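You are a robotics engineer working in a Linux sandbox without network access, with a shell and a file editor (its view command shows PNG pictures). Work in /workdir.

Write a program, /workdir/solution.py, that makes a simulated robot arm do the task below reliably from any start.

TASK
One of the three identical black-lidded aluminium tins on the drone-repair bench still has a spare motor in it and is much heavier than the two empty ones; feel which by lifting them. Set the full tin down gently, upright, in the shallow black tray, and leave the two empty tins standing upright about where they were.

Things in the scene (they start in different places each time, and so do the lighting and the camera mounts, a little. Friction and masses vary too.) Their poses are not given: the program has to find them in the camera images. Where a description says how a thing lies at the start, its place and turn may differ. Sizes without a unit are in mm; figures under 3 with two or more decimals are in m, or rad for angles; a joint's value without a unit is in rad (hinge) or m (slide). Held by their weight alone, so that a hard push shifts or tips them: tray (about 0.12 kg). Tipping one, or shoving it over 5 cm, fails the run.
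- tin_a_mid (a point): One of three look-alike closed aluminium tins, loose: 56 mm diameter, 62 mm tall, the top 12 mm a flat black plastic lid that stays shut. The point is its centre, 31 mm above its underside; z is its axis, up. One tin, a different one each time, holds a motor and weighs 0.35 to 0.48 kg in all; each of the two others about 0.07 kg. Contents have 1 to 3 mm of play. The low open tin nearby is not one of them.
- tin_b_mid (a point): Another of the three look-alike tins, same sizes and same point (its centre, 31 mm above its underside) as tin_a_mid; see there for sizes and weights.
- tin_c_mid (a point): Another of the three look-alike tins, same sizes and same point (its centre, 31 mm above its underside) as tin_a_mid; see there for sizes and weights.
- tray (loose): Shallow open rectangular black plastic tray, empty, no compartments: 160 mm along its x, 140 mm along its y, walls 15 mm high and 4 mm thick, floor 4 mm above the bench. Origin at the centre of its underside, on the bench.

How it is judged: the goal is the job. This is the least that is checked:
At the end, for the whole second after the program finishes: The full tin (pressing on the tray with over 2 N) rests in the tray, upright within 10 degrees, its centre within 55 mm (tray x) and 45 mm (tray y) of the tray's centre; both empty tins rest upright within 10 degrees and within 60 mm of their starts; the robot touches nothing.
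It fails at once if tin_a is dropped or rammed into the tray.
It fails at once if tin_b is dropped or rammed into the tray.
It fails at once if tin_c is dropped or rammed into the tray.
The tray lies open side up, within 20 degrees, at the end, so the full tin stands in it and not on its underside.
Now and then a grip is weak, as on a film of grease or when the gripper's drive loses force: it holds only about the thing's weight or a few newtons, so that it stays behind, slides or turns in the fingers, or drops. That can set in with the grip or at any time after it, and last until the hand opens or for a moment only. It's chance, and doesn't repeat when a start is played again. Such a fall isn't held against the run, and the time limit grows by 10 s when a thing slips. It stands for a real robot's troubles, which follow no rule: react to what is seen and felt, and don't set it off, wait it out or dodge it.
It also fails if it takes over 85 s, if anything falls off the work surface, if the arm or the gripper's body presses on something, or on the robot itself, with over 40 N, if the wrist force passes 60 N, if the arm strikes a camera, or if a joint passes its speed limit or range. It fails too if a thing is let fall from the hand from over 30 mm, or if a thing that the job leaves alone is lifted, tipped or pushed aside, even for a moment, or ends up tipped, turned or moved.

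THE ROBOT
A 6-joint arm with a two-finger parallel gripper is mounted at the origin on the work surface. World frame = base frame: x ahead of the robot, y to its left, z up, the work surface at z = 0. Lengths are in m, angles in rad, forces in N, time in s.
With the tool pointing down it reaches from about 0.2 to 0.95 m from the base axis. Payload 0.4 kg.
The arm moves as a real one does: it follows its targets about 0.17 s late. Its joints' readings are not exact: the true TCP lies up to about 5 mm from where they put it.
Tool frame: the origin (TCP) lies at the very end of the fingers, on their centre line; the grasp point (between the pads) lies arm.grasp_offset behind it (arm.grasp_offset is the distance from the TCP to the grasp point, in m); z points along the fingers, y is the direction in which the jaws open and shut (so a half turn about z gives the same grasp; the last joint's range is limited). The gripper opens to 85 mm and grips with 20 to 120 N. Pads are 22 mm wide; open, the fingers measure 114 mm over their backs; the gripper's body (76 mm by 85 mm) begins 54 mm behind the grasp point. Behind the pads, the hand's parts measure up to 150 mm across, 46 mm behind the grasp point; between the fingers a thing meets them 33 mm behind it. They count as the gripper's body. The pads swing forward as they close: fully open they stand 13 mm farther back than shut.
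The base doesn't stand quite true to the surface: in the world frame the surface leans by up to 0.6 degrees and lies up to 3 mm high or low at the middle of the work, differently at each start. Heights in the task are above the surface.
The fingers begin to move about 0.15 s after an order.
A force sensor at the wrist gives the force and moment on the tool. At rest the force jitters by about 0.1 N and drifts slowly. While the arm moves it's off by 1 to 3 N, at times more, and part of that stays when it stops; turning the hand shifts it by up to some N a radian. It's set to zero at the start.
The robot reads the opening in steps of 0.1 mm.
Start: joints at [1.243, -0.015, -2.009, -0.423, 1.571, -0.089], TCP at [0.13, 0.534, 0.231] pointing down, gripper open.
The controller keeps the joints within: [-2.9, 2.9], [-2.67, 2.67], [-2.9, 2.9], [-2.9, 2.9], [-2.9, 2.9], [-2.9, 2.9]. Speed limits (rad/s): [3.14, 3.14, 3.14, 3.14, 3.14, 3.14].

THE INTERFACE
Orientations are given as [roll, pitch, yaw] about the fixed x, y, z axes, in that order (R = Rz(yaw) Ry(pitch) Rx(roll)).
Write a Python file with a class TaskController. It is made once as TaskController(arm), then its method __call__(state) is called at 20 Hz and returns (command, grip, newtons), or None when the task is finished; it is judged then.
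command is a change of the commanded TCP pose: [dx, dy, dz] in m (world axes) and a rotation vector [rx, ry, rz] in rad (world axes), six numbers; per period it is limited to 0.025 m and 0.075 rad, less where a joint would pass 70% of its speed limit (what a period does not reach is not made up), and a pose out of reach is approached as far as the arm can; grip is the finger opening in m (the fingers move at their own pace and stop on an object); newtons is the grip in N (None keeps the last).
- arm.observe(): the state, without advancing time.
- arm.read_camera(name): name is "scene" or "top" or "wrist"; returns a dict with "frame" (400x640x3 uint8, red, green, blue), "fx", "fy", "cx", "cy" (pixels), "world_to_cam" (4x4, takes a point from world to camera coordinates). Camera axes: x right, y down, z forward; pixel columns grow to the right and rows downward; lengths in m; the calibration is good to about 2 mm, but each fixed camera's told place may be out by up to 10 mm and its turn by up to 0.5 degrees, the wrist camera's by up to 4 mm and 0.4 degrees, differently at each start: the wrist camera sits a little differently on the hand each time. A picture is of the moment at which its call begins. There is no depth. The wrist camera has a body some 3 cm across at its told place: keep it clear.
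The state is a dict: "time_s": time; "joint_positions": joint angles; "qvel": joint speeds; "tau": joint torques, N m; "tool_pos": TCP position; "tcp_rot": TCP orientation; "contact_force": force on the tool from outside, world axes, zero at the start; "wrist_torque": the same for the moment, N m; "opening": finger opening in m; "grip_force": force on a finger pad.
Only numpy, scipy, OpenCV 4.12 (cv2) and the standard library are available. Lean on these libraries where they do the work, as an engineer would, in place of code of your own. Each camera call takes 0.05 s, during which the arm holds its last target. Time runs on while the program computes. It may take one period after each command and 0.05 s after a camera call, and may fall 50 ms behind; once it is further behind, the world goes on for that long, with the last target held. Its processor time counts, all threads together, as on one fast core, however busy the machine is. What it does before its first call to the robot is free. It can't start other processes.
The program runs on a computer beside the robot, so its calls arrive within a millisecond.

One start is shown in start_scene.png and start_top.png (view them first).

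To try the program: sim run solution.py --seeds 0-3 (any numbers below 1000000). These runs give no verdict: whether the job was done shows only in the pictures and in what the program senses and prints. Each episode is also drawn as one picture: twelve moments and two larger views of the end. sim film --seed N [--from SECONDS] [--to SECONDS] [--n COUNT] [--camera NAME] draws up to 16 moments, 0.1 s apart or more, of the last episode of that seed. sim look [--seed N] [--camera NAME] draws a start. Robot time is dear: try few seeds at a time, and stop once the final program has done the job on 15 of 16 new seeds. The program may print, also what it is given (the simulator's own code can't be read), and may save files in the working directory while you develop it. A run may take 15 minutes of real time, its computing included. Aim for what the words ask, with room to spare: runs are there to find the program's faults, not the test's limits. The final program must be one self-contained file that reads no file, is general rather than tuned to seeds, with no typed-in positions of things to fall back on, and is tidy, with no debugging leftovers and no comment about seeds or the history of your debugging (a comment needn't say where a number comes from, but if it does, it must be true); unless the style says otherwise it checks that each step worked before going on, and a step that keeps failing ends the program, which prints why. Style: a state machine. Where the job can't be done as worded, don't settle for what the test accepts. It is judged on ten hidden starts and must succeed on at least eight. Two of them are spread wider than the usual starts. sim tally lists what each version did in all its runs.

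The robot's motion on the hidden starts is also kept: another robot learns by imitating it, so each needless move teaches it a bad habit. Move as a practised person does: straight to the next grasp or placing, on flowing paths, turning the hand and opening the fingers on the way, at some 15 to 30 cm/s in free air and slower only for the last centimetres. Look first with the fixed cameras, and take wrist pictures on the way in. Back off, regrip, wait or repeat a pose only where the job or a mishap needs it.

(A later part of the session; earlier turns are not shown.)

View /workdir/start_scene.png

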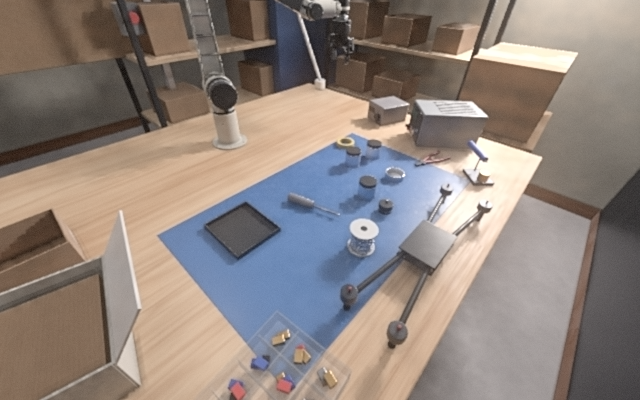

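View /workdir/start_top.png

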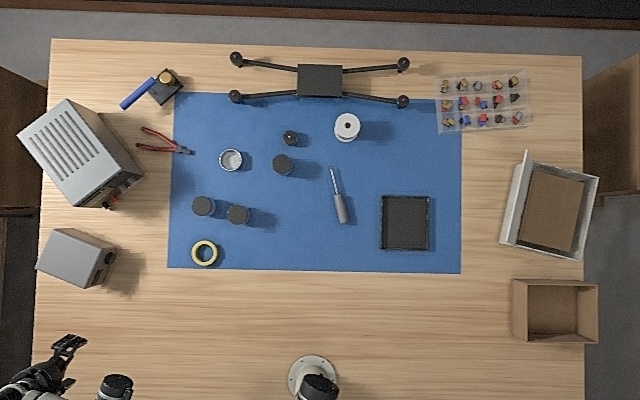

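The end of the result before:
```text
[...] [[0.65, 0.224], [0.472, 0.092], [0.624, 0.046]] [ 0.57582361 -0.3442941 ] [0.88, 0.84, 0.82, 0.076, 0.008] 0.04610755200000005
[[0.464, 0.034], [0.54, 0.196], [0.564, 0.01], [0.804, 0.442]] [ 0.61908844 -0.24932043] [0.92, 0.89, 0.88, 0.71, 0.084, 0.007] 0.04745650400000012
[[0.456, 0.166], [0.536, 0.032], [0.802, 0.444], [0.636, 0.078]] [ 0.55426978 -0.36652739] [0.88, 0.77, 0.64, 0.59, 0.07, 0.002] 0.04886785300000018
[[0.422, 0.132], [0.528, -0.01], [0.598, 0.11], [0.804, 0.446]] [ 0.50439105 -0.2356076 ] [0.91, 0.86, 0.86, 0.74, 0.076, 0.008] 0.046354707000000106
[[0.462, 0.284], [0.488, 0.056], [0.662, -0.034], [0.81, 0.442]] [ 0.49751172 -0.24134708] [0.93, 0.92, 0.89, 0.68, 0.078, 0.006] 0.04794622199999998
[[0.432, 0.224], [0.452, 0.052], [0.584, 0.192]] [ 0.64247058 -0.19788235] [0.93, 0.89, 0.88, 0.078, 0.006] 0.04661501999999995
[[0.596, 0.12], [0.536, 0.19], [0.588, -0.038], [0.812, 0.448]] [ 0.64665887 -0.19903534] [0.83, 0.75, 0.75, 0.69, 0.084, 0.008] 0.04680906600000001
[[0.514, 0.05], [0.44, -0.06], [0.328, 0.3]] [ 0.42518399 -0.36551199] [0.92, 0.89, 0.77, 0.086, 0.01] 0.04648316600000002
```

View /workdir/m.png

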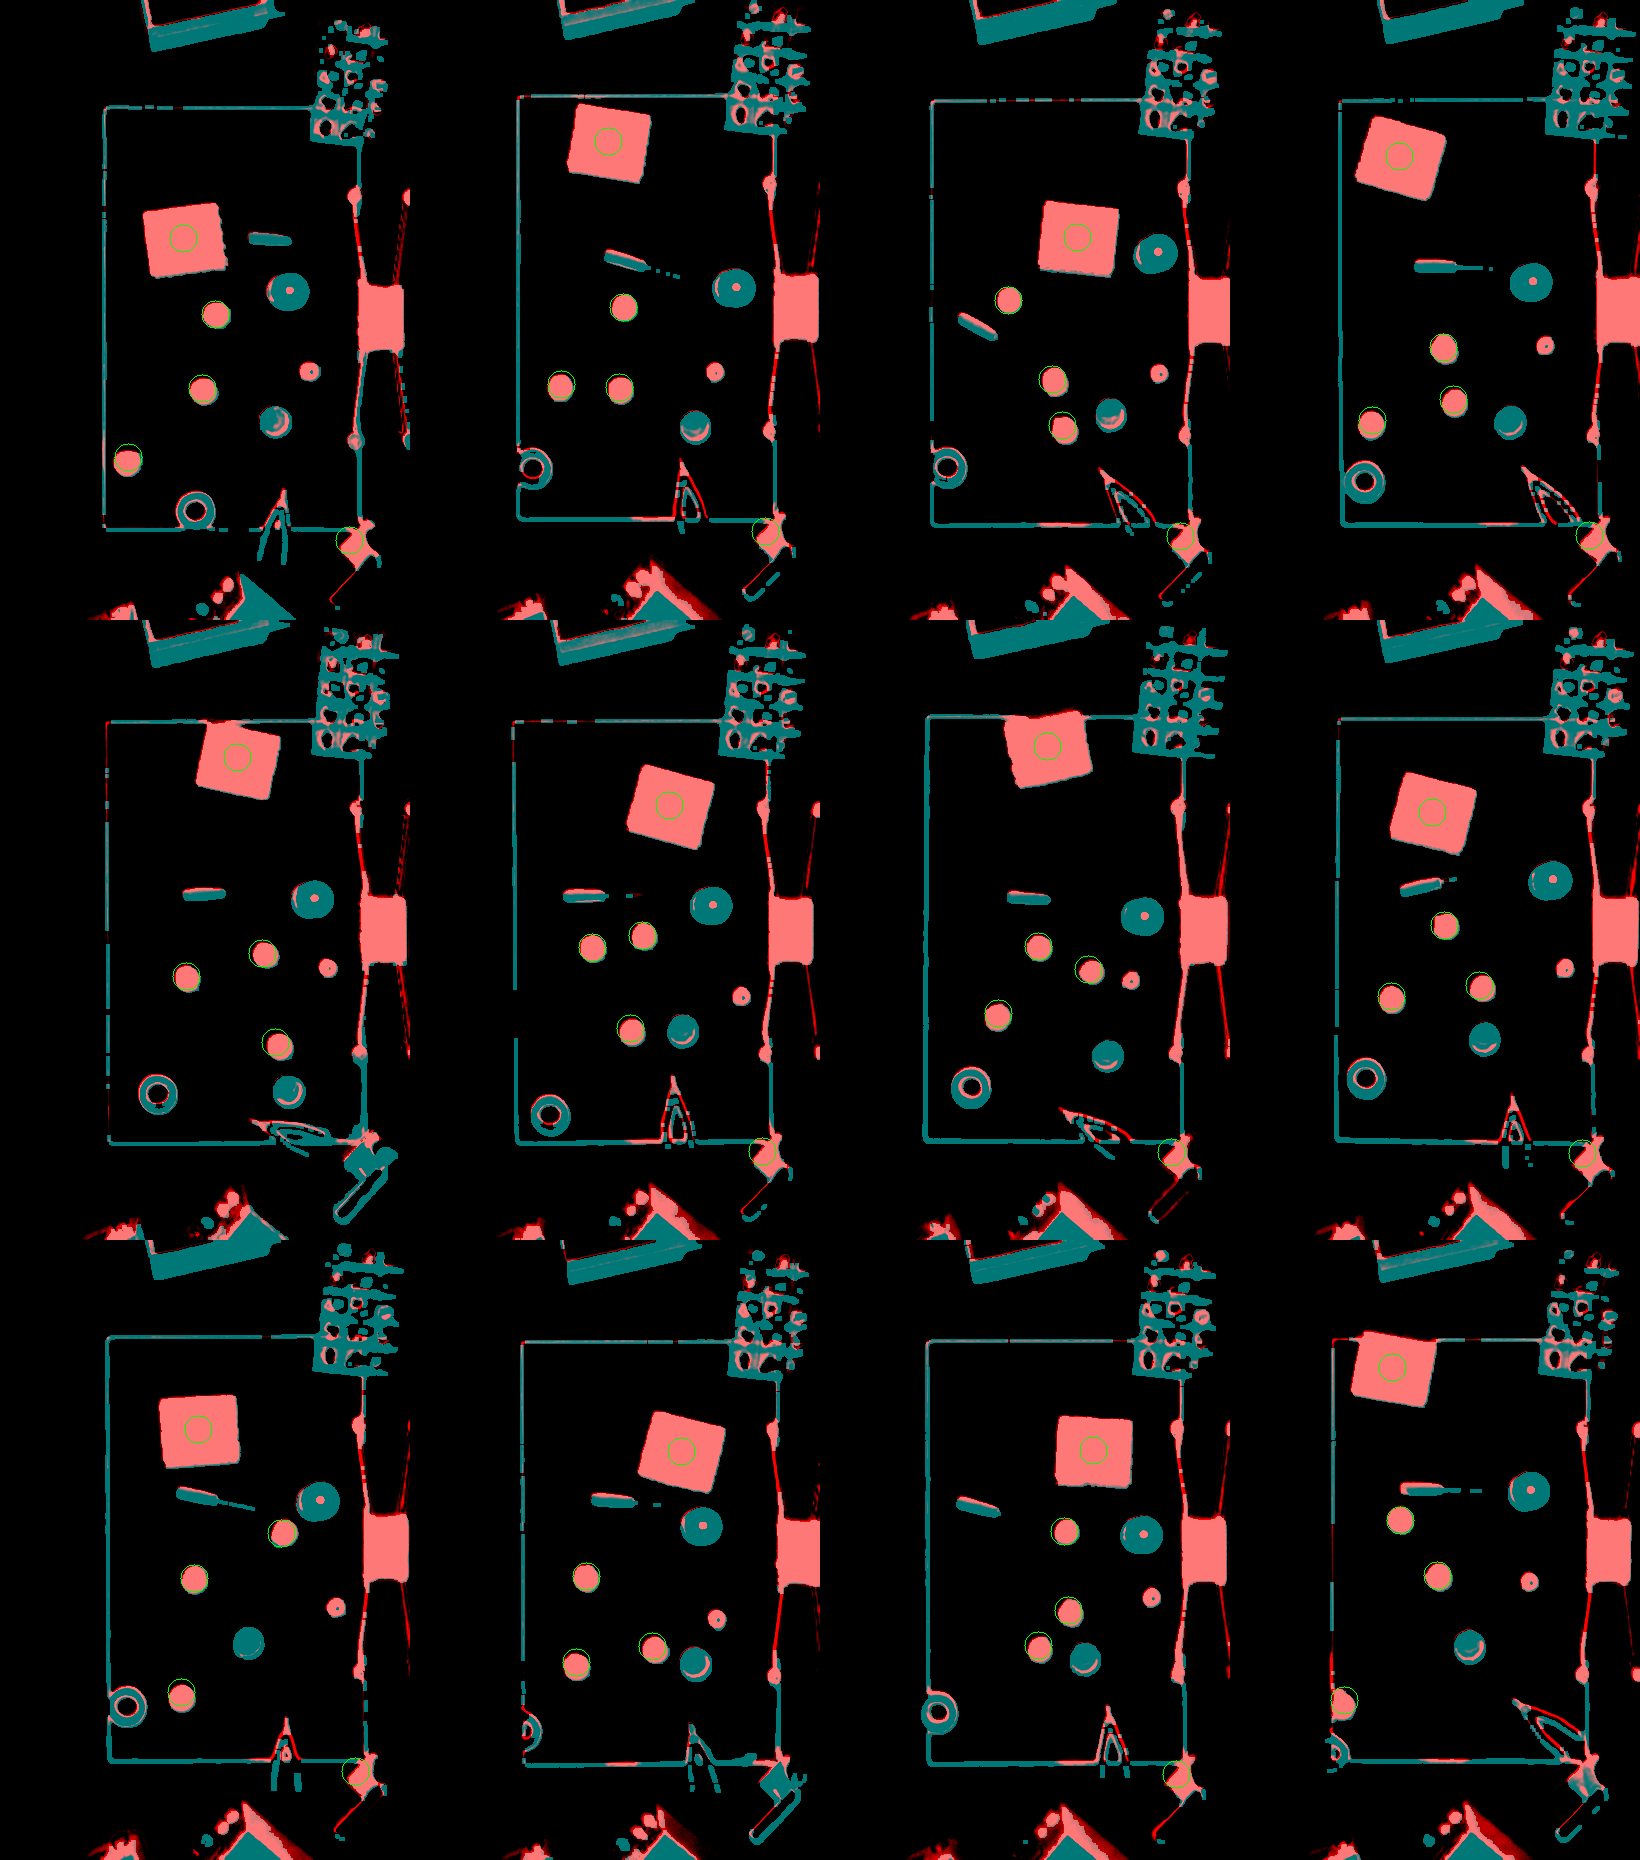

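```bash
cd /workdir; cat > probe2.py <<'E'
DBG=[]
E
cat head.py vision.py >> probe2.py; cat >> probe2.py <<'E'
import pickle,os
class TaskController:
    def __init__(s,arm):
        s.arm=arm; s.g=s.run(); s.log=[]; s.pics=[]; s.grip=0.085; s.N=60; s.tag=''
    def pic(s,tag):
        st=s.arm.observe(); c=s.arm.read_camera('wrist'); s.pics.append((tag,st,c)); return c
    def go(s,p,T,tag):
        s.tag=tag
        a=s.cmd.copy();n=int(T/0.05)
        for i in range(1,n+1):
            u=i/n;u=u**3*(10-15*u+6*u*u)
            q=a+(np.array(p)-a)*u; d=q-s.cmd; s.cmd=q
            yield d
    def run(s):
        s.cmd=s.st['tool_pos'].copy()
        top=s.arm.read_camera('top'); s.pics.append(('top',s.st,top))
        L=[l for l in find_lids(top,4) if np.hypot(*l)<0.85][:3]
        for l in sorted(L,key=lambda l:-l[1]):
            yield from s.go([*l,0.11],2.2,'travel')
            c=s.pic('mov')
            yield from s.go(s.cmd,0.3,'hov')
            c=s.pic('hover')
            p=Plan(c,0.056,l-0.07,l+0.07,0.001);b=p.black()
            sc=ring_mean(b,.001,0,.028)-ring_mean(b,.001,.029,.035)
            _,best,_,cell=cv2.minMaxLoc(sc); xy=p.world(cell); print(l,xy,best,s.cmd-s.st['tool_pos'])
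            xy=xy+(s.cmd-s.st['tool_pos'])[:2]
            yield from s.go([*xy,0.08],0.5,'d1'); s.pic('mid')
            yield from s.go([*xy,0.02],0.8,'d2')
            yield from s.go(s.cmd,0.4,'rest'); s.pic('open')
            s.grip=0.0
            yield from s.go(s.cmd,1.0,'close'); s.pic('closed')
            yield from s.go([*xy,0.04],0.5,'lift')
            yield from s.go(s.cmd,0.8,'hold'); s.pic('lifted')
            yield from s.go([*xy,0.02],0.6,'down')
            yield from s.go(s.cmd,0.3,'rest')
            s.grip=0.085
            yield from s.go(s.cmd,0.7,'open')
            yield from s.go([*xy,0.11],0.7,'up')
    def __call__(s,st):
        s.st=st
        try: d=next(s.g)
        except StopIteration:
            pickle.dump((s.log,s.pics),open(f'/workdir/data/p{os.getpid()}.pkl','wb'));print(os.getpid());return None
        s.log.append((s.tag,st,s.cmd.copy()))
        return np.r_[d,0,0,0],s.grip,s.N
E
sim run probe2.py --seeds 1,3; ls data pics
```

```text
seed 1: ran (27.9 s)
  peaks (forces smoothed over 0.04 s; joint_speed as a share of its limit): {'wrist_N': 9.89, 'joint_speed': 0.25}
  printed:
    [0.356 0.294] [0.358 0.282] 0.9558038711547852 [-0.00192102 -0.00206222 -0.00272495]
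    [0.504 0.156] [0.507 0.145] 0.9753257036209106 [-0.00208202 -0.00179847 -0.00260439]
    [0.53  0.008] [ 0.533 -0.004] 0.9776599407196045 [-0.0021517  -0.0017753  -0.00259831]
    2811
seed 3: ran (27.9 s)
  peaks (forces smoothed over 0.04 s; joint_speed as a share of its limit): {'wrist_N': 6.23, 'joint_speed': 0.3}
  printed:
    [0.518 0.154] [0.516 0.162] 0.9859973788261414 [ 0.00129184 -0.00137525 -0.00076467]
    [0.402 0.148] [0.399 0.157] 0.983091413974762 [ 0.00094908 -0.00118075 -0.00073394]
    [ 0.526 -0.006] [0.525 0.003] 0.9829347729682922 [ 0.00102311 -0.00176598 -0.00071754]
    2812
seed 1 drawn, picture: /workdir/pics/film_14_1.png
seed 3 drawn, picture: /workdir/pics/film_14_3.png
2 run
data:
p2811.pkl
p2812.pkl
s000_1295.pkl
s001_1294.pkl
s002_1296.pkl
s003_1297.pkl
s004_1724.pkl
s005_1721.pkl
s006_1727.pkl
s007_1730.pkl
s008_2012.pkl
s009_2018.pkl
s010_2114.pkl
s011_2338.pkl

pics:
film_14_1.png
film_14_3.png
look_1.png
look_2.png
look_3.png
look_4.png
look_5.png
look_6.png
look_7.png
look_8.png
```

```bash
cd /workdir; python3 -c "import matplotlib" ; cat > v3.py <<'E'
import pickle,cv2,numpy as np
np.set_printoptions(precision=2,suppress=True,linewidth=200)
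rows=[]
for f in ('2811','2812'):
    log,pics=pickle.load(open(f'data/p{f}.pkl','rb'))
    ims=[cv2.resize(c['frame'][...,::-1],None,fx=.6,fy=.6,interpolation=cv2.INTER_AREA) for t,s,c in pics[1:] if t!='mov']
    rows+=[np.hstack(ims[i:i+5]) for i in range(0,15,5)]
    for i,(t,s,c) in enumerate(log):
        if (f=='2811' and i%2==0 and i>30) or (f=='2812' and t in('hold','rest','close') and i%5==0): print(f"{s['time_s']:.2f} {t:6s} z={s['tool_pos'][2]*1e3:.1f} c={c[2]*1e3:.1f}",s['contact_force'],s['wrist_torque'],f"{s['opening']*1e3:.1f} {s['grip_force']:.0f}")
cv2.imwrite('m.png',np.vstack(rows))
E
python3 v3.py
```

View /workdir/m.png

```text
1.65 travel z=141.4 c=122.3 [-0.5   1.43 -0.53] [-0.02 -0.01  0.  ] 85.0 0
1.75 travel z=133.8 c=117.3 [-0.19  0.33 -0.67] [-0.01  0.    0.  ] 85.0 0
1.85 travel z=127.4 c=113.7 [0.82 0.47 1.53] [-0.01 -0.02 -0.  ] 85.0 0
1.95 travel z=122.3 c=111.5 [ 1.24  0.42 -0.46] [-0.03 -0.01 -0.  ] 85.0 0
2.05 travel z=118.3 c=110.3 [ 0.37  0.1  -0.06] [-0.02 -0.01 -0.  ] 85.0 0
2.15 travel z=115.4 c=110.0 [ 0.26  0.7  -0.45] [-0.01 -0.    0.01] 85.0 0
2.25 hov    z=113.8 c=110.0 [ 0.85  0.44 -0.18] [ 0.   -0.01  0.01] 85.0 0
2.40 hov    z=112.9 c=110.0 [0.1  0.4  0.07] [-0.  0.  0.] 85.0 0
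2.50 hov    z=112.8 c=110.0 [ 0.05  0.56 -0.14] [ 0.01  0.01 -0.  ] 85.0 0
2.65 d1     z=112.7 c=108.3 [0.07 0.57 0.09] [-0.    0.01  0.01] 85.0 0
2.75 d1     z=112.4 c=100.5 [0.24 0.25 0.24] [ 0. -0. -0.] 85.0 0
2.85 d1     z=109.6 c=89.5 [0.53 0.18 0.71] [ 0.01 -0.02 -0.  ] 85.0 0
2.95 d1     z=102.1 c=81.7 [-0.75  0.    0.55] [ 0.01 -0.01 -0.  ] 85.0 0
3.05 d1     z=92.7 c=80.0 [ 0.14 -0.62 -0.73] [-0.02 -0.   -0.01] 85.0 0
3.20 d2     z=84.3 c=79.0 [ 0.62  0.09 -0.56] [-0.01 -0.01 -0.01] 85.0 0
3.30 d2     z=83.0 c=73.8 [-0.07 -0.03  0.03] [ 0.01 -0.01 -0.  ] 85.0 0
3.40 d2     z=81.0 c=63.5 [ 0.16 -0.15  0.75] [0. 0. 0.] 85.0 0
3.50 d2     z=75.4 c=50.0 [-0.26  1.03 -0.24] [0.04 0.03 0.  ] 85.0 0
3.60 d2     z=65.5 c=36.5 [ 0.32 -0.13 -0.71] [-0.01 -0.    0.  ] 85.0 0
3.70 d2     z=53.0 c=26.2 [-0.27  0.37 -0.88] [0.02 0.04 0.01] 85.0 0
3.80 d2     z=40.5 c=21.0 [ 0.85  0.29 -0.28] [-0.  0.  0.] 85.0 0
3.90 d2     z=30.7 c=20.0 [-0.41  0.27 -0.51] [ 0.01 -0.   -0.01] 85.0 0
4.00 rest   z=25.4 c=20.0 [-0.14  0.4  -0.76] [ 0.01 -0.    0.  ] 85.0 0
4.10 rest   z=23.5 c=20.0 [ 0.01  0.51 -0.64] [-0.    0.01 -0.01] 85.0 0
4.20 rest   z=23.0 c=20.0 [ 0.18  0.13 -0.19] [ 0.01  0.   -0.01] 85.0 0
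4.30 rest   z=22.9 c=20.0 [ 0.02  0.38 -0.12] [-0.  0. -0.] 85.0 0
4.45 close  z=22.8 c=20.0 [-0.18  0.17 -0.26] [-0.01  0.01  0.01] 85.0 0
4.55 close  z=22.7 c=20.0 [ 0.    0.26 -0.3 ] [-0.01  0.    0.  ] 85.0 0
4.65 close  z=22.7 c=20.0 [-0.04 -0.02 -0.1 ] [0.01 0.   0.  ] 72.8 0
4.75 close  z=22.7 c=20.0 [0.58 0.4  0.72] [ 0.   -0.01  0.  ] 58.6 0
4.85 close  z=23.2 c=20.0 [1.13 0.74 2.12] [-0.01  0.01 -0.01] 54.5 63
4.95 close  z=23.2 c=20.0 [ 0.53 -0.13  3.55] [-0.02  0.03 -0.  ] 54.5 63
5.05 close  z=23.2 c=20.0 [0.5  0.01 3.73] [-0.01  0.02 -0.01] 54.5 63
5.15 close  z=23.1 c=20.0 [1.01 0.31 4.49] [ 0.02 -0.07 -0.01] 54.5 63
5.25 close  z=23.1 c=20.0 [1.21 0.57 4.86] [ 0.07 -0.12 -0.  ] 54.5 63
5.35 close  z=23.1 c=20.0 [1.61 0.82 5.37] [ 0.11 -0.16  0.01] 54.5 63
5.50 lift   z=23.1 c=21.2 [1.65 0.75 5.5 ] [ 0.12 -0.18 -0.01] 54.5 63
5.60 lift   z=23.1 c=26.3 [1.66 1.25 6.57] [ 0.16 -0.21  0.01] 54.5 63
5.70 lift   z=23.3 c=33.7 [ 0.01 -0.   -1.22] [ 0.   -0.01 -0.01] 54.5 63
5.80 lift   z=27.2 c=38.8 [ 0.43  0.03 -1.06] [-0.01 -0.   -0.  ] 54.5 63
5.90 lift   z=33.0 c=40.0 [-0.71  0.85 -0.8 ] [ 0.02  0.03 -0.  ] 54.5 63
6.00 hold   z=38.0 c=40.0 [-0.65 -0.48 -0.18] [ 0. -0.  0.] 54.5 63
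6.10 hold   z=40.6 c=40.0 [ 0.07  0.54 -0.55] [ 0.    0.01 -0.01] 54.5 63
6.20 hold   z=41.6 c=40.0 [-0.3   0.52 -0.67] [-0.01  0.01 -0.  ] 54.5 63
6.30 hold   z=42.1 c=40.0 [-0.21  0.32 -0.97] [-0.01  0.    0.01] 54.5 63
6.40 hold   z=42.3 c=40.0 [-0.39  0.35 -0.67] [-0.    0.01  0.01] 54.5 63
6.50 hold   z=42.4 c=40.0 [-0.07  0.16 -0.85] [-0.    0.01  0.01] 54.5 63
6.60 hold   z=42.5 c=40.0 [ 0.14  0.43 -0.91] [-0.01 -0.    0.01] 54.5 63
6.70 hold   z=42.5 c=40.0 [-0.03  0.25 -0.76] [-0.    0.01  0.  ] 54.5 63
6.85 down   z=42.6 c=39.1 [ 0.11  0.43 -0.73] [0.01 0.01 0.01] 54.5 63
6.95 down   z=42.6 c=34.9 [ 0.13  0.48 -0.84] [-0.01  0.01  0.  ] 54.5 63
7.05 down   z=42.0 c=28.3 [ 0.55 -0.01 -0.82] [-0.02  0.01 -0.01] 54.5 63
7.15 down   z=38.5 c=22.6 [-0.05  0.89 -0.39] [-0.01  0.   -0.01] 54.5 63
7.25 down   z=33.2 c=20.1 [-0.05  0.19 -0.81] [ 0.   -0.01  0.02] 54.5 63
7.35 rest   z=27.5 c=20.0 [-0.46 -0.35 -0.79] [-0.02  0.02 -0.  ] 54.5 63
7.45 rest   z=24.4 c=20.0 [-0.04  0.33 -0.72] [0.   0.01 0.02] 54.5 63
7.55 rest   z=23.3 c=20.0 [-0.17  0.13 -0.7 ] [ 0.    0.   -0.01] 54.5 63
7.65 open   z=23.2 c=20.0 [-0.08  0.03  0.64] [-0.04  0.08 -0.  ] 54.5 63
7.75 open   z=23.2 c=20.0 [-0.16 -0.15  1.53] [-0.06  0.12 -0.  ] 54.5 63
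7.85 open   z=22.9 c=20.0 [0.04 0.38 0.14] [-0.  0.  0.] 67.5 0
7.95 open   z=22.8 c=20.0 [0.33 0.06 0.15] [ 0.01 -0.   -0.01] 81.0 0
8.05 open   z=22.7 c=20.0 [0.21 0.26 0.19] [ 0.    0.01 -0.  ] 85.0 0
8.15 open   z=22.7 c=20.0 [0.28 0.14 0.37] [-0.02  0.   -0.  ] 85.0 0
8.25 up     z=22.7 c=20.4 [0.26 0.06 0.21] [-0.01 -0.02  0.  ] 85.0 0
8.35 up     z=22.7 c=27.6 [0.27 0.07 0.3 ] [-0.   -0.01 -0.  ] 85.0 0
8.45 up     z=23.4 c=46.2 [ 0.61  0.42 -1.04] [ 0.02 -0.01 -0.  ] 85.0 0
8.55 up     z=30.8 c=71.5 [-0.21  0.67 -0.64] [ 0.    0.   -0.01] 85.0 0
8.65 up     z=47.1 c=94.4 [-0.24  0.22 -0.7 ] [-0.01  0.   -0.02] 85.0 0
8.75 up     z=69.5 c=107.4 [0.58 0.15 0.12] [-0.01 -0.01  0.01] 85.0 0
8.85 up     z=90.1 c=110.0 [ 0.54 -0.47  0.98] [-0.   -0.01  0.  ] 85.0 0
8.95 travel z=102.9 c=110.0 [-0.15  0.27  0.32] [-0.   -0.01 -0.  ] 85.0 0
9.05 travel z=108.0 c=110.0 [0.81 0.16 0.05] [-0.01  0.   -0.01] 85.0 0
9.15 travel z=110.0 c=110.0 [ 0.3  -0.08  0.53] [ 0.01  0.01 -0.01] 85.0 0
9.25 travel z=111.0 c=110.0 [0.34 0.58 0.17] [0.01 0.01 0.  ] 85.0 0
9.35 travel z=112.0 c=110.0 [-0.27  0.1   0.09] [-0.    0.    0.01] 85.0 0
9.45 travel z=113.2 c=110.0 [-0.14  0.62  0.16] [ 0.01 -0.    0.  ] 85.0 0
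9.55 travel z=113.4 c=110.0 [0.34 0.93 0.34] [0.01 0.01 0.  ] 85.0 0
9.65 travel z=113.2 c=110.0 [ 0.33 -0.11  0.17] [ 0.02  0.02 -0.01] 85.0 0
9.75 travel z=112.9 c=110.0 [-0.22  0.51  0.8 ] [0.02 0.01 0.01] 85.0 0
9.85 travel z=112.7 c=110.0 [-0.03  0.01  0.5 ] [0.   0.   0.01] 85.0 0
9.95 travel z=112.5 c=110.0 [ 0.16  0.2  -0.57] [ 0.    0.01 -0.  ] 85.0 0
10.05 travel z=112.5 c=110.0 [1.47 0.67 0.88] [ 0.    0.01 -0.  ] 85.0 0
10.15 travel z=112.5 c=110.0 [0.36 0.05 1.14] [ 0.01 -0.01 -0.01] 85.0 0
10.25 travel z=112.6 c=110.0 [0.48 0.22 0.69] [-0.01  0.    0.  ] 85.0 0
10.35 travel z=112.7 c=110.0 [ 0.66 -0.41  0.47] [-0.01  0.01 -0.  ] 85.0 0
10.45 travel z=112.9 c=110.0 [0.3  0.29 1.26] [-0.   -0.01 -0.  ] 85.0 0
10.55 travel z=112.9 c=110.0 [ 0.24 -0.65 -0.5 ] [-0.    0.   -0.01] 85.0 0
10.65 travel z=112.8 c=110.0 [ 0.52  0.04 -0.3 ] [ 0.01 -0.01  0.  ] 85.0 0
10.75 travel z=112.7 c=110.0 [ 0.27  0.28 -0.47] [-0.01  0.    0.01] 85.0 0
10.85 travel z=112.7 c=110.0 [-0.14  0.85  0.44] [ 0.   -0.02  0.01] 85.0 0
10.95 travel z=112.7 c=110.0 [0.36 0.5  0.37] [-0.   -0.01  0.  ] 85.0 0
11.05 travel z=112.6 c=110.0 [0.13 0.35 0.24] [-0.   -0.01 -0.01] 85.0 0
11.20 hov    z=112.6 c=110.0 [0.25 0.1  0.09] [-0.   -0.01 -0.  ] 85.0 0
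11.30 hov    z=112.6 c=110.0 [ 0.06 -0.01 -0.21] [-0.02 -0.   -0.02] 85.0 0
11.40 d1     z=112.6 c=109.7 [ 0.27 -0.02  0.02] [-0.01 -0.01 -0.01] 85.0 0
11.55 d1     z=112.6 c=105.1 [ 0.33 -0.03  0.16] [ 0.  0. -0.] 85.0 0
11.65 d1     z=111.5 c=95.0 [-0.12 -0.42 -0.13] [0.   0.01 0.  ] 85.0 0
11.75 d1     z=108.2 c=84.9 [0.35 0.16 0.93] [-0.02 -0.01  0.  ] 85.0 0
11.85 d1     z=98.8 c=80.3 [-0.35  0.14  0.99] [ 0.   -0.02  0.01] 85.0 0
11.95 d2     z=89.6 c=79.9 [ 0.55 -0.08  0.04] [ 0.01 -0.01 -0.  ] 85.0 0
12.10 d2     z=83.8 c=77.1 [ 0.7   0.4  -0.66] [0.   0.01 0.  ] 85.0 0
12.20 d2     z=82.5 c=69.2 [0.16 0.54 0.34] [-0.01  0.01 -0.01] 85.0 0
12.30 d2     z=78.9 c=57.0 [0.59 0.14 1.14] [-0.  0. -0.] 85.0 0
12.40 d2     z=71.0 c=43.0 [ 0.5  -0.26  1.17] [-0.01 -0.   -0.01] 85.0 0
12.50 d2     z=59.3 c=30.8 [-0.44  0.26  1.38] [ 0.   -0.01  0.  ] 85.0 0
12.60 d2     z=46.4 c=22.9 [0.01 0.62 0.44] [ 0.  0. -0.] 85.0 0
12.70 d2     z=35.0 c=20.1 [-0.22  0.13  0.85] [ 0.01 -0.01  0.  ] 85.0 0
12.80 rest   z=27.4 c=20.0 [ 0.29  0.09 -0.41] [-0.    0.01 -0.  ] 85.0 0
12.90 rest   z=24.1 c=20.0 [ 0.97  0.47 -0.2 ] [-0.01  0.01 -0.01] 85.0 0
13.00 rest   z=23.2 c=20.0 [ 0.36 -0.29  0.22] [-0.   -0.   -0.01] 85.0 0
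13.10 rest   z=23.0 c=20.0 [0.29 0.04 0.18] [ 0.  0. -0.] 85.0 0
13.20 close  z=22.9 c=20.0 [ 0.09 -0.13  0.27] [-0.   -0.02 -0.  ] 85.0 0
13.35 close  z=22.8 c=20.0 [0.37 0.17 0.3 ] [-0.01 -0.    0.01] 85.0 0
13.45 close  z=22.7 c=20.0 [ 0.27 -0.13  0.34] [ 0.    0.   -0.01] 79.4 0
13.55 close  z=22.6 c=20.0 [0.39 0.24 0.3 ] [-0. -0.  0.] 65.9 0
13.65 close  z=23.6 c=20.0 [-2.85 -1.01 16.97] [-0.19  1.07  0.04] 54.4 64
13.75 close  z=23.7 c=20.0 [-0.61  0.06  9.95] [-0.09  0.4  -0.01] 54.4 63
13.85 close  z=23.7 c=20.0 [-0.42  0.09  9.53] [-0.07  0.41 -0.01] 54.4 63
13.95 close  z=23.7 c=20.0 [-0.46  0.03  9.64] [-0.07  0.4   0.01] 54.4 63
14.05 close  z=23.7 c=20.0 [-0.33  0.18  9.53] [-0.07  0.4  -0.  ] 54.4 63
14.15 close  z=23.7 c=20.0 [-0.35  0.06  9.54] [-0.08  0.41 -0.  ] 54.4 63
14.25 lift   z=23.7 c=20.2 [-0.44  0.14  9.66] [-0.08  0.39 -0.  ] 54.4 63
14.40 lift   z=23.7 c=23.3 [-0.43  0.12  9.6 ] [-0.06  0.4  -0.  ] 54.4 63
14.50 lift   z=23.7 c=30.0 [2.25 1.42 2.42] [ 0.05 -0.31  0.01] 54.4 63
14.60 lift   z=24.2 c=36.7 [ 0.4   0.43 -5.87] [-0.02  0.03 -0.01] 54.4 64
14.70 lift   z=29.1 c=39.8 [ 0.8   0.11 -4.59] [-0.   -0.03  0.  ] 54.4 64
14.80 hold   z=34.8 c=40.0 [ 0.26  0.02 -4.42] [-0.    0.03 -0.  ] 54.4 64
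14.90 hold   z=38.7 c=40.0 [ 0.07  0.12 -4.38] [-0.01 -0.01 -0.  ] 54.4 64
15.00 hold   z=40.7 c=40.0 [ 0.55 -0.44 -4.29] [-0.01  0.   -0.01] 54.4 64
15.10 hold   z=41.6 c=40.0 [ 0.02 -0.57 -4.39] [ 0.    0.01 -0.  ] 54.4 64
15.20 hold   z=42.0 c=40.0 [ 0.19 -0.22 -4.88] [-0.    0.01 -0.  ] 54.4 64
15.30 hold   z=42.2 c=40.0 [-0.1   0.24 -5.05] [-0.01  0.02 -0.  ] 54.4 64
15.40 hold   z=42.4 c=40.0 [ 0.33  0.16 -4.81] [-0.01  0.01  0.  ] 54.4 64
15.50 hold   z=42.5 c=40.0 [ 0.34 -0.09 -4.89] [-0.01  0.01 -0.  ] 54.4 64
15.60 down   z=42.5 c=39.9 [ 0.07 -0.15 -4.95] [-0.01  0.02 -0.01] 54.4 64
15.75 down   z=42.6 c=37.4 [-0.16  0.16 -5.  ] [-0.01  0.    0.  ] 54.4 64
15.85 down   z=42.6 c=31.7 [-0.22  0.1  -4.67] [-0.02  0.04  0.01] 54.4 64
15.95 down   z=41.0 c=25.1 [ 0.17 -0.17 -4.  ] [-0.  0.  0.] 54.4 64
16.05 down   z=36.3 c=20.9 [-0.06  0.07 -4.75] [-0.    0.01 -0.  ] 54.4 64
16.15 down   z=30.7 c=20.0 [ 0.24  0.17 -4.84] [-0.02 -0.01 -0.  ] 54.4 64
16.25 rest   z=26.1 c=20.0 [-0.14  0.46 -5.3 ] [-0.01  0.01 -0.01] 54.4 64
16.35 rest   z=24.0 c=20.0 [-0.03 -0.11 -4.84] [-0.02  0.02 -0.01] 54.4 64
16.45 open   z=23.9 c=20.0 [-0.15  0.28 -2.38] [-0.04  0.09  0.  ] 54.4 64
16.55 open   z=23.8 c=20.0 [-0.47  0.49 -1.41] [-0.02  0.08 -0.  ] 54.4 64
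16.65 open   z=23.7 c=20.0 [-0.24  0.05  0.18] [-0.01  0.03  0.  ] 60.3 0
16.75 open   z=23.8 c=20.0 [-0.13  0.22  0.57] [ 0.01 -0.01  0.01] 74.3 0
16.85 open   z=23.7 c=20.0 [-0.1   0.13  0.21] [-0.    0.   -0.01] 84.8 0
16.95 open   z=23.4 c=20.0 [-0.27 -0.05  0.24] [0.01 0.01 0.02] 85.0 0
17.05 open   z=23.1 c=20.0 [-0.02  0.01  0.26] [-0.   -0.01  0.01] 85.0 0
17.15 up     z=23.0 c=22.6 [0.12 0.26 0.12] [ 0.01 -0.01  0.  ] 85.0 0
17.25 up     z=22.7 c=35.6 [ 0.27  0.23 -0.1 ] [ 0.   -0.01  0.02] 85.0 0
17.35 up     z=25.6 c=58.5 [ 0.53 -0.05 -1.79] [ 0.   -0.03 -0.01] 85.0 0
17.45 up     z=37.4 c=83.8 [-0.08  0.41 -0.28] [-0.01  0.02 -0.  ] 85.0 0
17.55 up     z=57.6 c=102.4 [ 0.64  0.99 -1.48] [ 0.   -0.01 -0.  ] 85.0 0
17.65 up     z=80.2 c=109.6 [-0.42 -0.64  0.31] [-0.01 -0.01 -0.01] 85.0 0
17.75 travel z=97.5 c=110.0 [-0.07  0.58  1.35] [-0.   -0.02  0.01] 85.0 0
17.85 travel z=106.0 c=110.0 [0.82 0.22 0.47] [ 0.01 -0.   -0.  ] 85.0 0
17.95 travel z=109.2 c=110.0 [-0.01  0.21 -0.13] [0.01 0.01 0.  ] 85.0 0
18.05 travel z=110.5 c=110.0 [ 0.23  0.35 -0.06] [-0.01 -0.01  0.01] 85.0 0
18.15 travel z=111.3 c=110.0 [0.41 0.11 0.05] [ 0.01 -0.01 -0.01] 85.0 0
18.25 travel z=111.9 c=110.0 [0.56 0.34 0.36] [ 0.02  0.   -0.01] 85.0 0
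18.35 travel z=112.4 c=110.0 [0.36 0.69 0.31] [ 0.02 -0.    0.01] 85.0 0
18.45 travel z=113.0 c=110.0 [-0.34  0.53  0.19] [ 0.01  0.   -0.  ] 85.0 0
18.55 travel z=113.5 c=110.0 [-0.15  0.27  0.54] [ 0.01 -0.    0.01] 85.0 0
18.65 travel z=114.0 c=110.0 [ 0.35  0.42 -0.2 ] [ 0.02 -0.01 -0.  ] 85.0 0
18.75 travel z=113.8 c=110.0 [0.16 0.19 0.89] [ 0.01 -0.    0.  ] 85.0 0
18.85 travel z=113.3 c=110.0 [0.75 0.91 0.36] [ 0.    0.   -0.01] 85.0 0
18.95 travel z=113.2 c=110.0 [ 0.6   0.19 -0.38] [-0.    0.   -0.01] 85.0 0
19.05 travel z=113.2 c=110.0 [ 0.08  0.42 -0.41] [-0.01 -0.01 -0.  ] 85.0 0
19.15 travel z=113.1 c=110.0 [-0.02 -0.65 -0.73] [ 0.   -0.    0.01] 85.0 0
19.25 travel z=112.2 c=110.0 [0.86 0.05 0.15] [ 0.    0.01 -0.  ] 85.0 0
19.35 travel z=112.2 c=110.0 [ 0.24  0.21 -0.39] [-0.   -0.   -0.01] 85.0 0
19.45 travel z=112.4 c=110.0 [ 0.4  -0.73  0.36] [-0.  0.  0.] 85.0 0
19.55 travel z=112.5 c=110.0 [ 0.36  0.04 -0.19] [-0.01 -0.01 -0.  ] 85.0 0
19.65 travel z=112.5 c=110.0 [-0.34 -0.01  0.3 ] [-0.01 -0.01  0.01] 85.0 0
19.75 travel z=112.6 c=110.0 [-0.01 -0.56 -0.1 ] [-0.01  0.   -0.  ] 85.0 0
19.85 travel z=112.6 c=110.0 [ 0.23 -0.19 -0.23] [-0.01 -0.01 -0.01] 85.0 0
19.95 hov    z=112.6 c=110.0 [0.24 0.11 0.06] [-0.01 -0.01 -0.  ] 85.0 0
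20.10 hov    z=112.6 c=110.0 [ 0.04  0.16 -0.37] [-0.   -0.    0.01] 85.0 0
20.20 hov    z=112.6 c=110.0 [0.07 0.28 0.11] [-0.01  0.01 -0.01] 85.0 0
20.35 d1     z=112.6 c=108.3 [ 0.16  0.08 -0.2 ] [-0.01  0.    0.01] 85.0 0
20.45 d1     z=112.2 c=100.5 [ 0.48  0.2  -0.28] [-0.   -0.01 -0.  ] 85.0 0
20.55 d1     z=110.1 c=89.5 [ 0.18 -0.07  0.64] [-0.01  0.    0.  ] 85.0 0
20.65 d1     z=104.0 c=81.7 [0.33 0.   0.37] [-0.01 -0.01 -0.01] 85.0 0
20.75 d1     z=94.0 c=80.0 [-0.02  0.04 -0.66] [0.01 0.   0.01] 85.0 0
20.90 d2     z=84.8 c=79.0 [-0.22 -1.34 -0.59] [-0.02 -0.   -0.01] 85.0 0
21.00 d2     z=83.2 c=73.8 [0.35 0.48 0.22] [ 0.   -0.   -0.01] 85.0 0
21.10 d2     z=81.2 c=63.5 [0.35 0.01 0.31] [ 0.   -0.01  0.01] 85.0 0
21.20 d2     z=75.5 c=50.0 [ 0.    0.65 -0.33] [-0.    0.01 -0.  ] 85.0 0
21.30 d2     z=65.5 c=36.5 [0.62 0.25 0.56] [ 0.   -0.   -0.01] 85.0 0
21.40 d2     z=52.9 c=26.2 [-0.31 -0.6   0.3 ] [ 0.   -0.    0.01] 85.0 0
21.50 d2     z=40.3 c=21.0 [-0.17  0.15 -0.69] [ 0.01 -0.01  0.  ] 85.0 0
21.60 d2     z=30.6 c=20.0 [-0.63 -0.39 -0.4 ] [ 0.01 -0.01 -0.01] 85.0 0
21.70 rest   z=25.3 c=20.0 [-0.01  0.1   0.03] [0.01 0.   0.  ] 85.0 0
21.80 rest   z=23.5 c=20.0 [0.56 0.38 0.23] [-0.   -0.01  0.  ] 85.0 0
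21.90 rest   z=23.0 c=20.0 [0.11 0.34 0.35] [ 0. -0. -0.] 85.0 0
22.00 rest   z=22.9 c=20.0 [0.06 0.14 0.03] [0.   0.01 0.  ] 85.0 0
22.15 close  z=22.8 c=20.0 [0.09 0.23 0.12] [ 0. -0.  0.] 85.0 0
22.25 close  z=22.8 c=20.0 [0.36 0.21 0.13] [ 0.    0.01 -0.01] 85.0 0
22.35 close  z=22.7 c=20.0 [0.19 0.08 0.32] [ 0.01 -0.    0.01] 72.8 0
22.45 close  z=22.7 c=20.0 [0.37 0.04 0.37] [-0.01 -0.01  0.01] 58.6 0
22.55 close  z=23.2 c=20.0 [0.52 0.26 3.04] [0.01 0.09 0.  ] 54.5 63
22.65 close  z=23.2 c=20.0 [-0.26  0.27  3.76] [0.02 0.14 0.  ] 54.5 63
22.75 close  z=23.2 c=20.0 [0.19 0.29 3.86] [0.   0.07 0.01] 54.5 63
22.85 close  z=23.2 c=20.0 [1.02 0.11 3.95] [ 0.01 -0.1   0.01] 54.5 63
22.95 close  z=23.2 c=20.0 [1.33 0.4  4.83] [-0.   -0.14  0.01] 54.5 63
23.05 close  z=23.1 c=20.0 [1.33 0.45 5.18] [-0.01 -0.17 -0.  ] 54.5 63
23.20 lift   z=23.1 c=21.2 [1.42 0.41 5.74] [-0.01 -0.18  0.01] 54.5 63
23.30 lift   z=23.1 c=26.3 [1.7  0.42 6.86] [-0.01 -0.2  -0.  ] 54.5 64
23.40 lift   z=23.2 c=33.7 [ 0.45 -0.11  0.03] [-0.01 -0.08 -0.01] 54.5 63
23.50 lift   z=26.6 c=38.8 [ 0.16 -0.08 -1.2 ] [-0.01 -0.01 -0.  ] 54.5 63
23.60 lift   z=32.7 c=40.0 [ 0.08 -0.07 -0.27] [-0. -0.  0.] 54.5 63
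23.70 hold   z=37.7 c=40.0 [ 0.42  0.44 -0.67] [ 0.01  0.   -0.01] 54.5 63
23.80 hold   z=40.4 c=40.0 [ 0.4  -0.14 -0.55] [-0.01 -0.   -0.01] 54.5 63
23.90 hold   z=41.5 c=40.0 [ 0.27  0.02 -0.62] [-0.01 -0.01 -0.  ] 54.5 63
24.00 hold   z=42.0 c=40.0 [ 0.31  0.71 -0.73] [-0.01  0.   -0.01] 54.5 63
24.10 hold   z=42.2 c=40.0 [-0.13 -0.09 -0.83] [-0.01  0.    0.01] 54.5 63
24.20 hold   z=42.4 c=40.0 [ 0.04  0.22 -0.55] [-0.01  0.01  0.01] 54.5 63
24.30 hold   z=42.5 c=40.0 [ 0.18  0.15 -0.49] [ 0.  0. -0.] 54.5 63
24.40 hold   z=42.5 c=40.0 [ 0.13  0.3  -0.8 ] [-0. -0.  0.] 54.5 63
24.55 down   z=42.6 c=39.1 [ 0.14  0.34 -0.86] [0.   0.   0.01] 54.5 63
24.65 down   z=42.6 c=34.9 [-0.01  0.43 -0.8 ] [ 0.    0.01 -0.01] 54.5 63
24.75 down   z=42.3 c=28.3 [ 0.52  0.51 -0.84] [ 0.01 -0.01  0.  ] 54.5 63
24.85 down   z=38.9 c=22.6 [ 0.46 -0.11  0.04] [ 0.01 -0.   -0.01] 54.5 63
24.95 down   z=33.4 c=20.1 [ 0.56  0.54 -1.29] [-0.01 -0.01 -0.  ] 54.5 63
25.05 rest   z=28.0 c=20.0 [-0.06  0.15 -0.84] [-0.   -0.01 -0.01] 54.5 63
25.15 rest   z=24.7 c=20.0 [ 0.49  0.31 -0.59] [ 0.  0. -0.] 54.5 63
25.25 rest   z=23.5 c=20.0 [ 0.22  0.46 -0.38] [0.02 0.   0.01] 54.5 63
25.35 open   z=23.2 c=20.0 [0.08 0.25 0.36] [0.02 0.06 0.  ] 54.5 63
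25.45 open   z=23.2 c=20.0 [0.03 0.32 0.98] [0.02 0.09 0.01] 54.5 63
25.55 open   z=22.9 c=20.0 [ 0.31  0.26 -0.28] [ 0.01  0.   -0.  ] 67.4 0
25.65 open   z=22.8 c=20.0 [ 0.34  0.38 -0.02] [ 0.01 -0.   -0.01] 81.0 0
25.75 open   z=22.8 c=20.0 [0.48 0.43 0.02] [ 0.01 -0.    0.  ] 85.0 0
25.85 open   z=22.7 c=20.0 [0.63 0.56 0.05] [ 0.   -0.01 -0.  ] 85.0 0
25.95 up     z=22.7 c=20.4 [0.47 0.59 0.26] [-0. -0. -0.] 85.0 0
26.05 up     z=22.7 c=27.6 [0.58 0.4  0.13] [ 0.01 -0.01  0.  ] 85.0 0
26.15 up     z=23.2 c=46.2 [ 0.05  0.25 -1.05] [0.02 0.   0.01] 85.0 0
26.25 up     z=30.6 c=71.5 [ 1.23 -0.44 -1.12] [ 0.   -0.01  0.  ] 85.0 0
26.35 up     z=46.7 c=94.4 [ 0.24 -0.67 -1.1 ] [ 0. -0. -0.] 85.0 0
26.45 up     z=69.2 c=107.4 [-0.3   0.32 -0.51] [-0.   -0.01 -0.  ] 85.0 0
26.55 up     z=90.0 c=110.0 [-0.49 -0.27  0.34] [-0.  0.  0.] 85.0 0
3.95 rest   z=25.5 c=20.0 [ 0.11  0.22 -0.68] [-0.02  0.    0.  ] 85.0 0
4.20 rest   z=21.2 c=20.0 [ 0.2  -0.17 -0.23] [-0.    0.01 -0.  ] 85.0 0
4.50 close  z=20.9 c=20.0 [-0.63 -0.28 -0.15] [-0.    0.02  0.  ] 85.0 0
4.75 close  z=20.7 c=20.0 [-0.41 -0.21 -0.18] [-0.    0.    0.01] 58.6 0
5.00 close  z=21.1 c=20.0 [-0.17 -0.36  3.19] [-0.01  0.08  0.01] 54.4 64
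5.25 close  z=21.1 c=20.0 [ 0.17 -0.39  3.72] [-0.01  0.07  0.  ] 54.4 64
6.05 hold   z=36.8 c=40.0 [-0.31 -0.15 -3.59] [-0.  0.  0.] 54.4 64
6.30 hold   z=39.9 c=40.0 [ 0.07 -0.33 -3.87] [-0.    0.   -0.01] 54.4 64
6.55 hold   z=40.5 c=40.0 [-0.1  -0.04 -4.15] [0.   0.   0.01] 54.4 64
7.35 rest   z=26.3 c=20.0 [-0.19 -0.12 -4.53] [-0. -0. -0.] 54.4 64
13.00 rest   z=21.3 c=20.0 [ 0.01 -0.2  -0.91] [-0.01  0.    0.  ] 85.0 0
13.30 close  z=20.9 c=20.0 [-0.13 -0.14 -0.63] [ 0.   -0.   -0.01] 85.0 0
13.55 close  z=20.8 c=20.0 [-0.07  0.02 -0.7 ] [-0.    0.01  0.  ] 65.9 0
13.80 close  z=21.2 c=20.0 [-0.08 -0.17  3.17] [-0.    0.07 -0.01] 54.7 63
14.05 close  z=21.2 c=20.0 [0.79 0.06 3.89] [ 0.03 -0.07 -0.  ] 54.7 63
14.85 hold   z=36.3 c=40.0 [-0.44 -0.75 -0.4 ] [-0.  0. -0.] 54.7 63
15.10 hold   z=40.0 c=40.0 [-0.35 -0.6  -1.1 ] [-0.01  0.01 -0.01] 54.7 63
15.35 hold   z=40.5 c=40.0 [-0.11 -0.26 -1.19] [-0.01  0.01 -0.01] 54.7 63
16.40 rest   z=21.4 c=20.0 [-0.3  -0.49 -1.09] [-0.01 -0.02 -0.  ] 54.7 63
21.80 rest   z=21.6 c=20.0 [ 0.16 -0.29 -0.36] [-0.   -0.   -0.01] 85.0 0
22.05 close  z=21.0 c=20.0 [ 0.16  0.01 -0.41] [ 0.   -0.02  0.01] 85.0 0
22.35 close  z=20.8 c=20.0 [-0.04  0.1  -0.05] [ 0.01  0.   -0.  ] 72.8 0
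22.60 close  z=21.2 c=20.0 [ 0.01 -0.33  2.29] [0.   0.02 0.  ] 54.4 63
22.85 close  z=21.2 c=20.0 [ 0.53 -0.15  2.67] [ 0.   -0.02 -0.01] 54.4 63
23.65 hold   z=33.5 c=40.0 [ 0.3   0.06 -0.73] [ 0.    0.01 -0.01] 54.4 63
23.90 hold   z=39.6 c=40.0 [ 0.07  0.11 -0.75] [ 0.01 -0.   -0.  ] 54.4 63
24.15 hold   z=40.4 c=40.0 [-0.09 -0.02 -1.25] [ 0.01  0.   -0.01] 54.4 63
24.40 hold   z=40.6 c=40.0 [-0.23  0.14 -1.11] [-0.01  0.01 -0.  ] 54.4 63
25.20 rest   z=22.0 c=20.0 [-0.16  0.11 -1.02] [-0. -0. -0.] 54.4 63
Traceback (most recent call last):
  File "<string>", line 1, in <module>
    import matplotlib
ModuleNotFoundError: No module named 'matplotlib'
```

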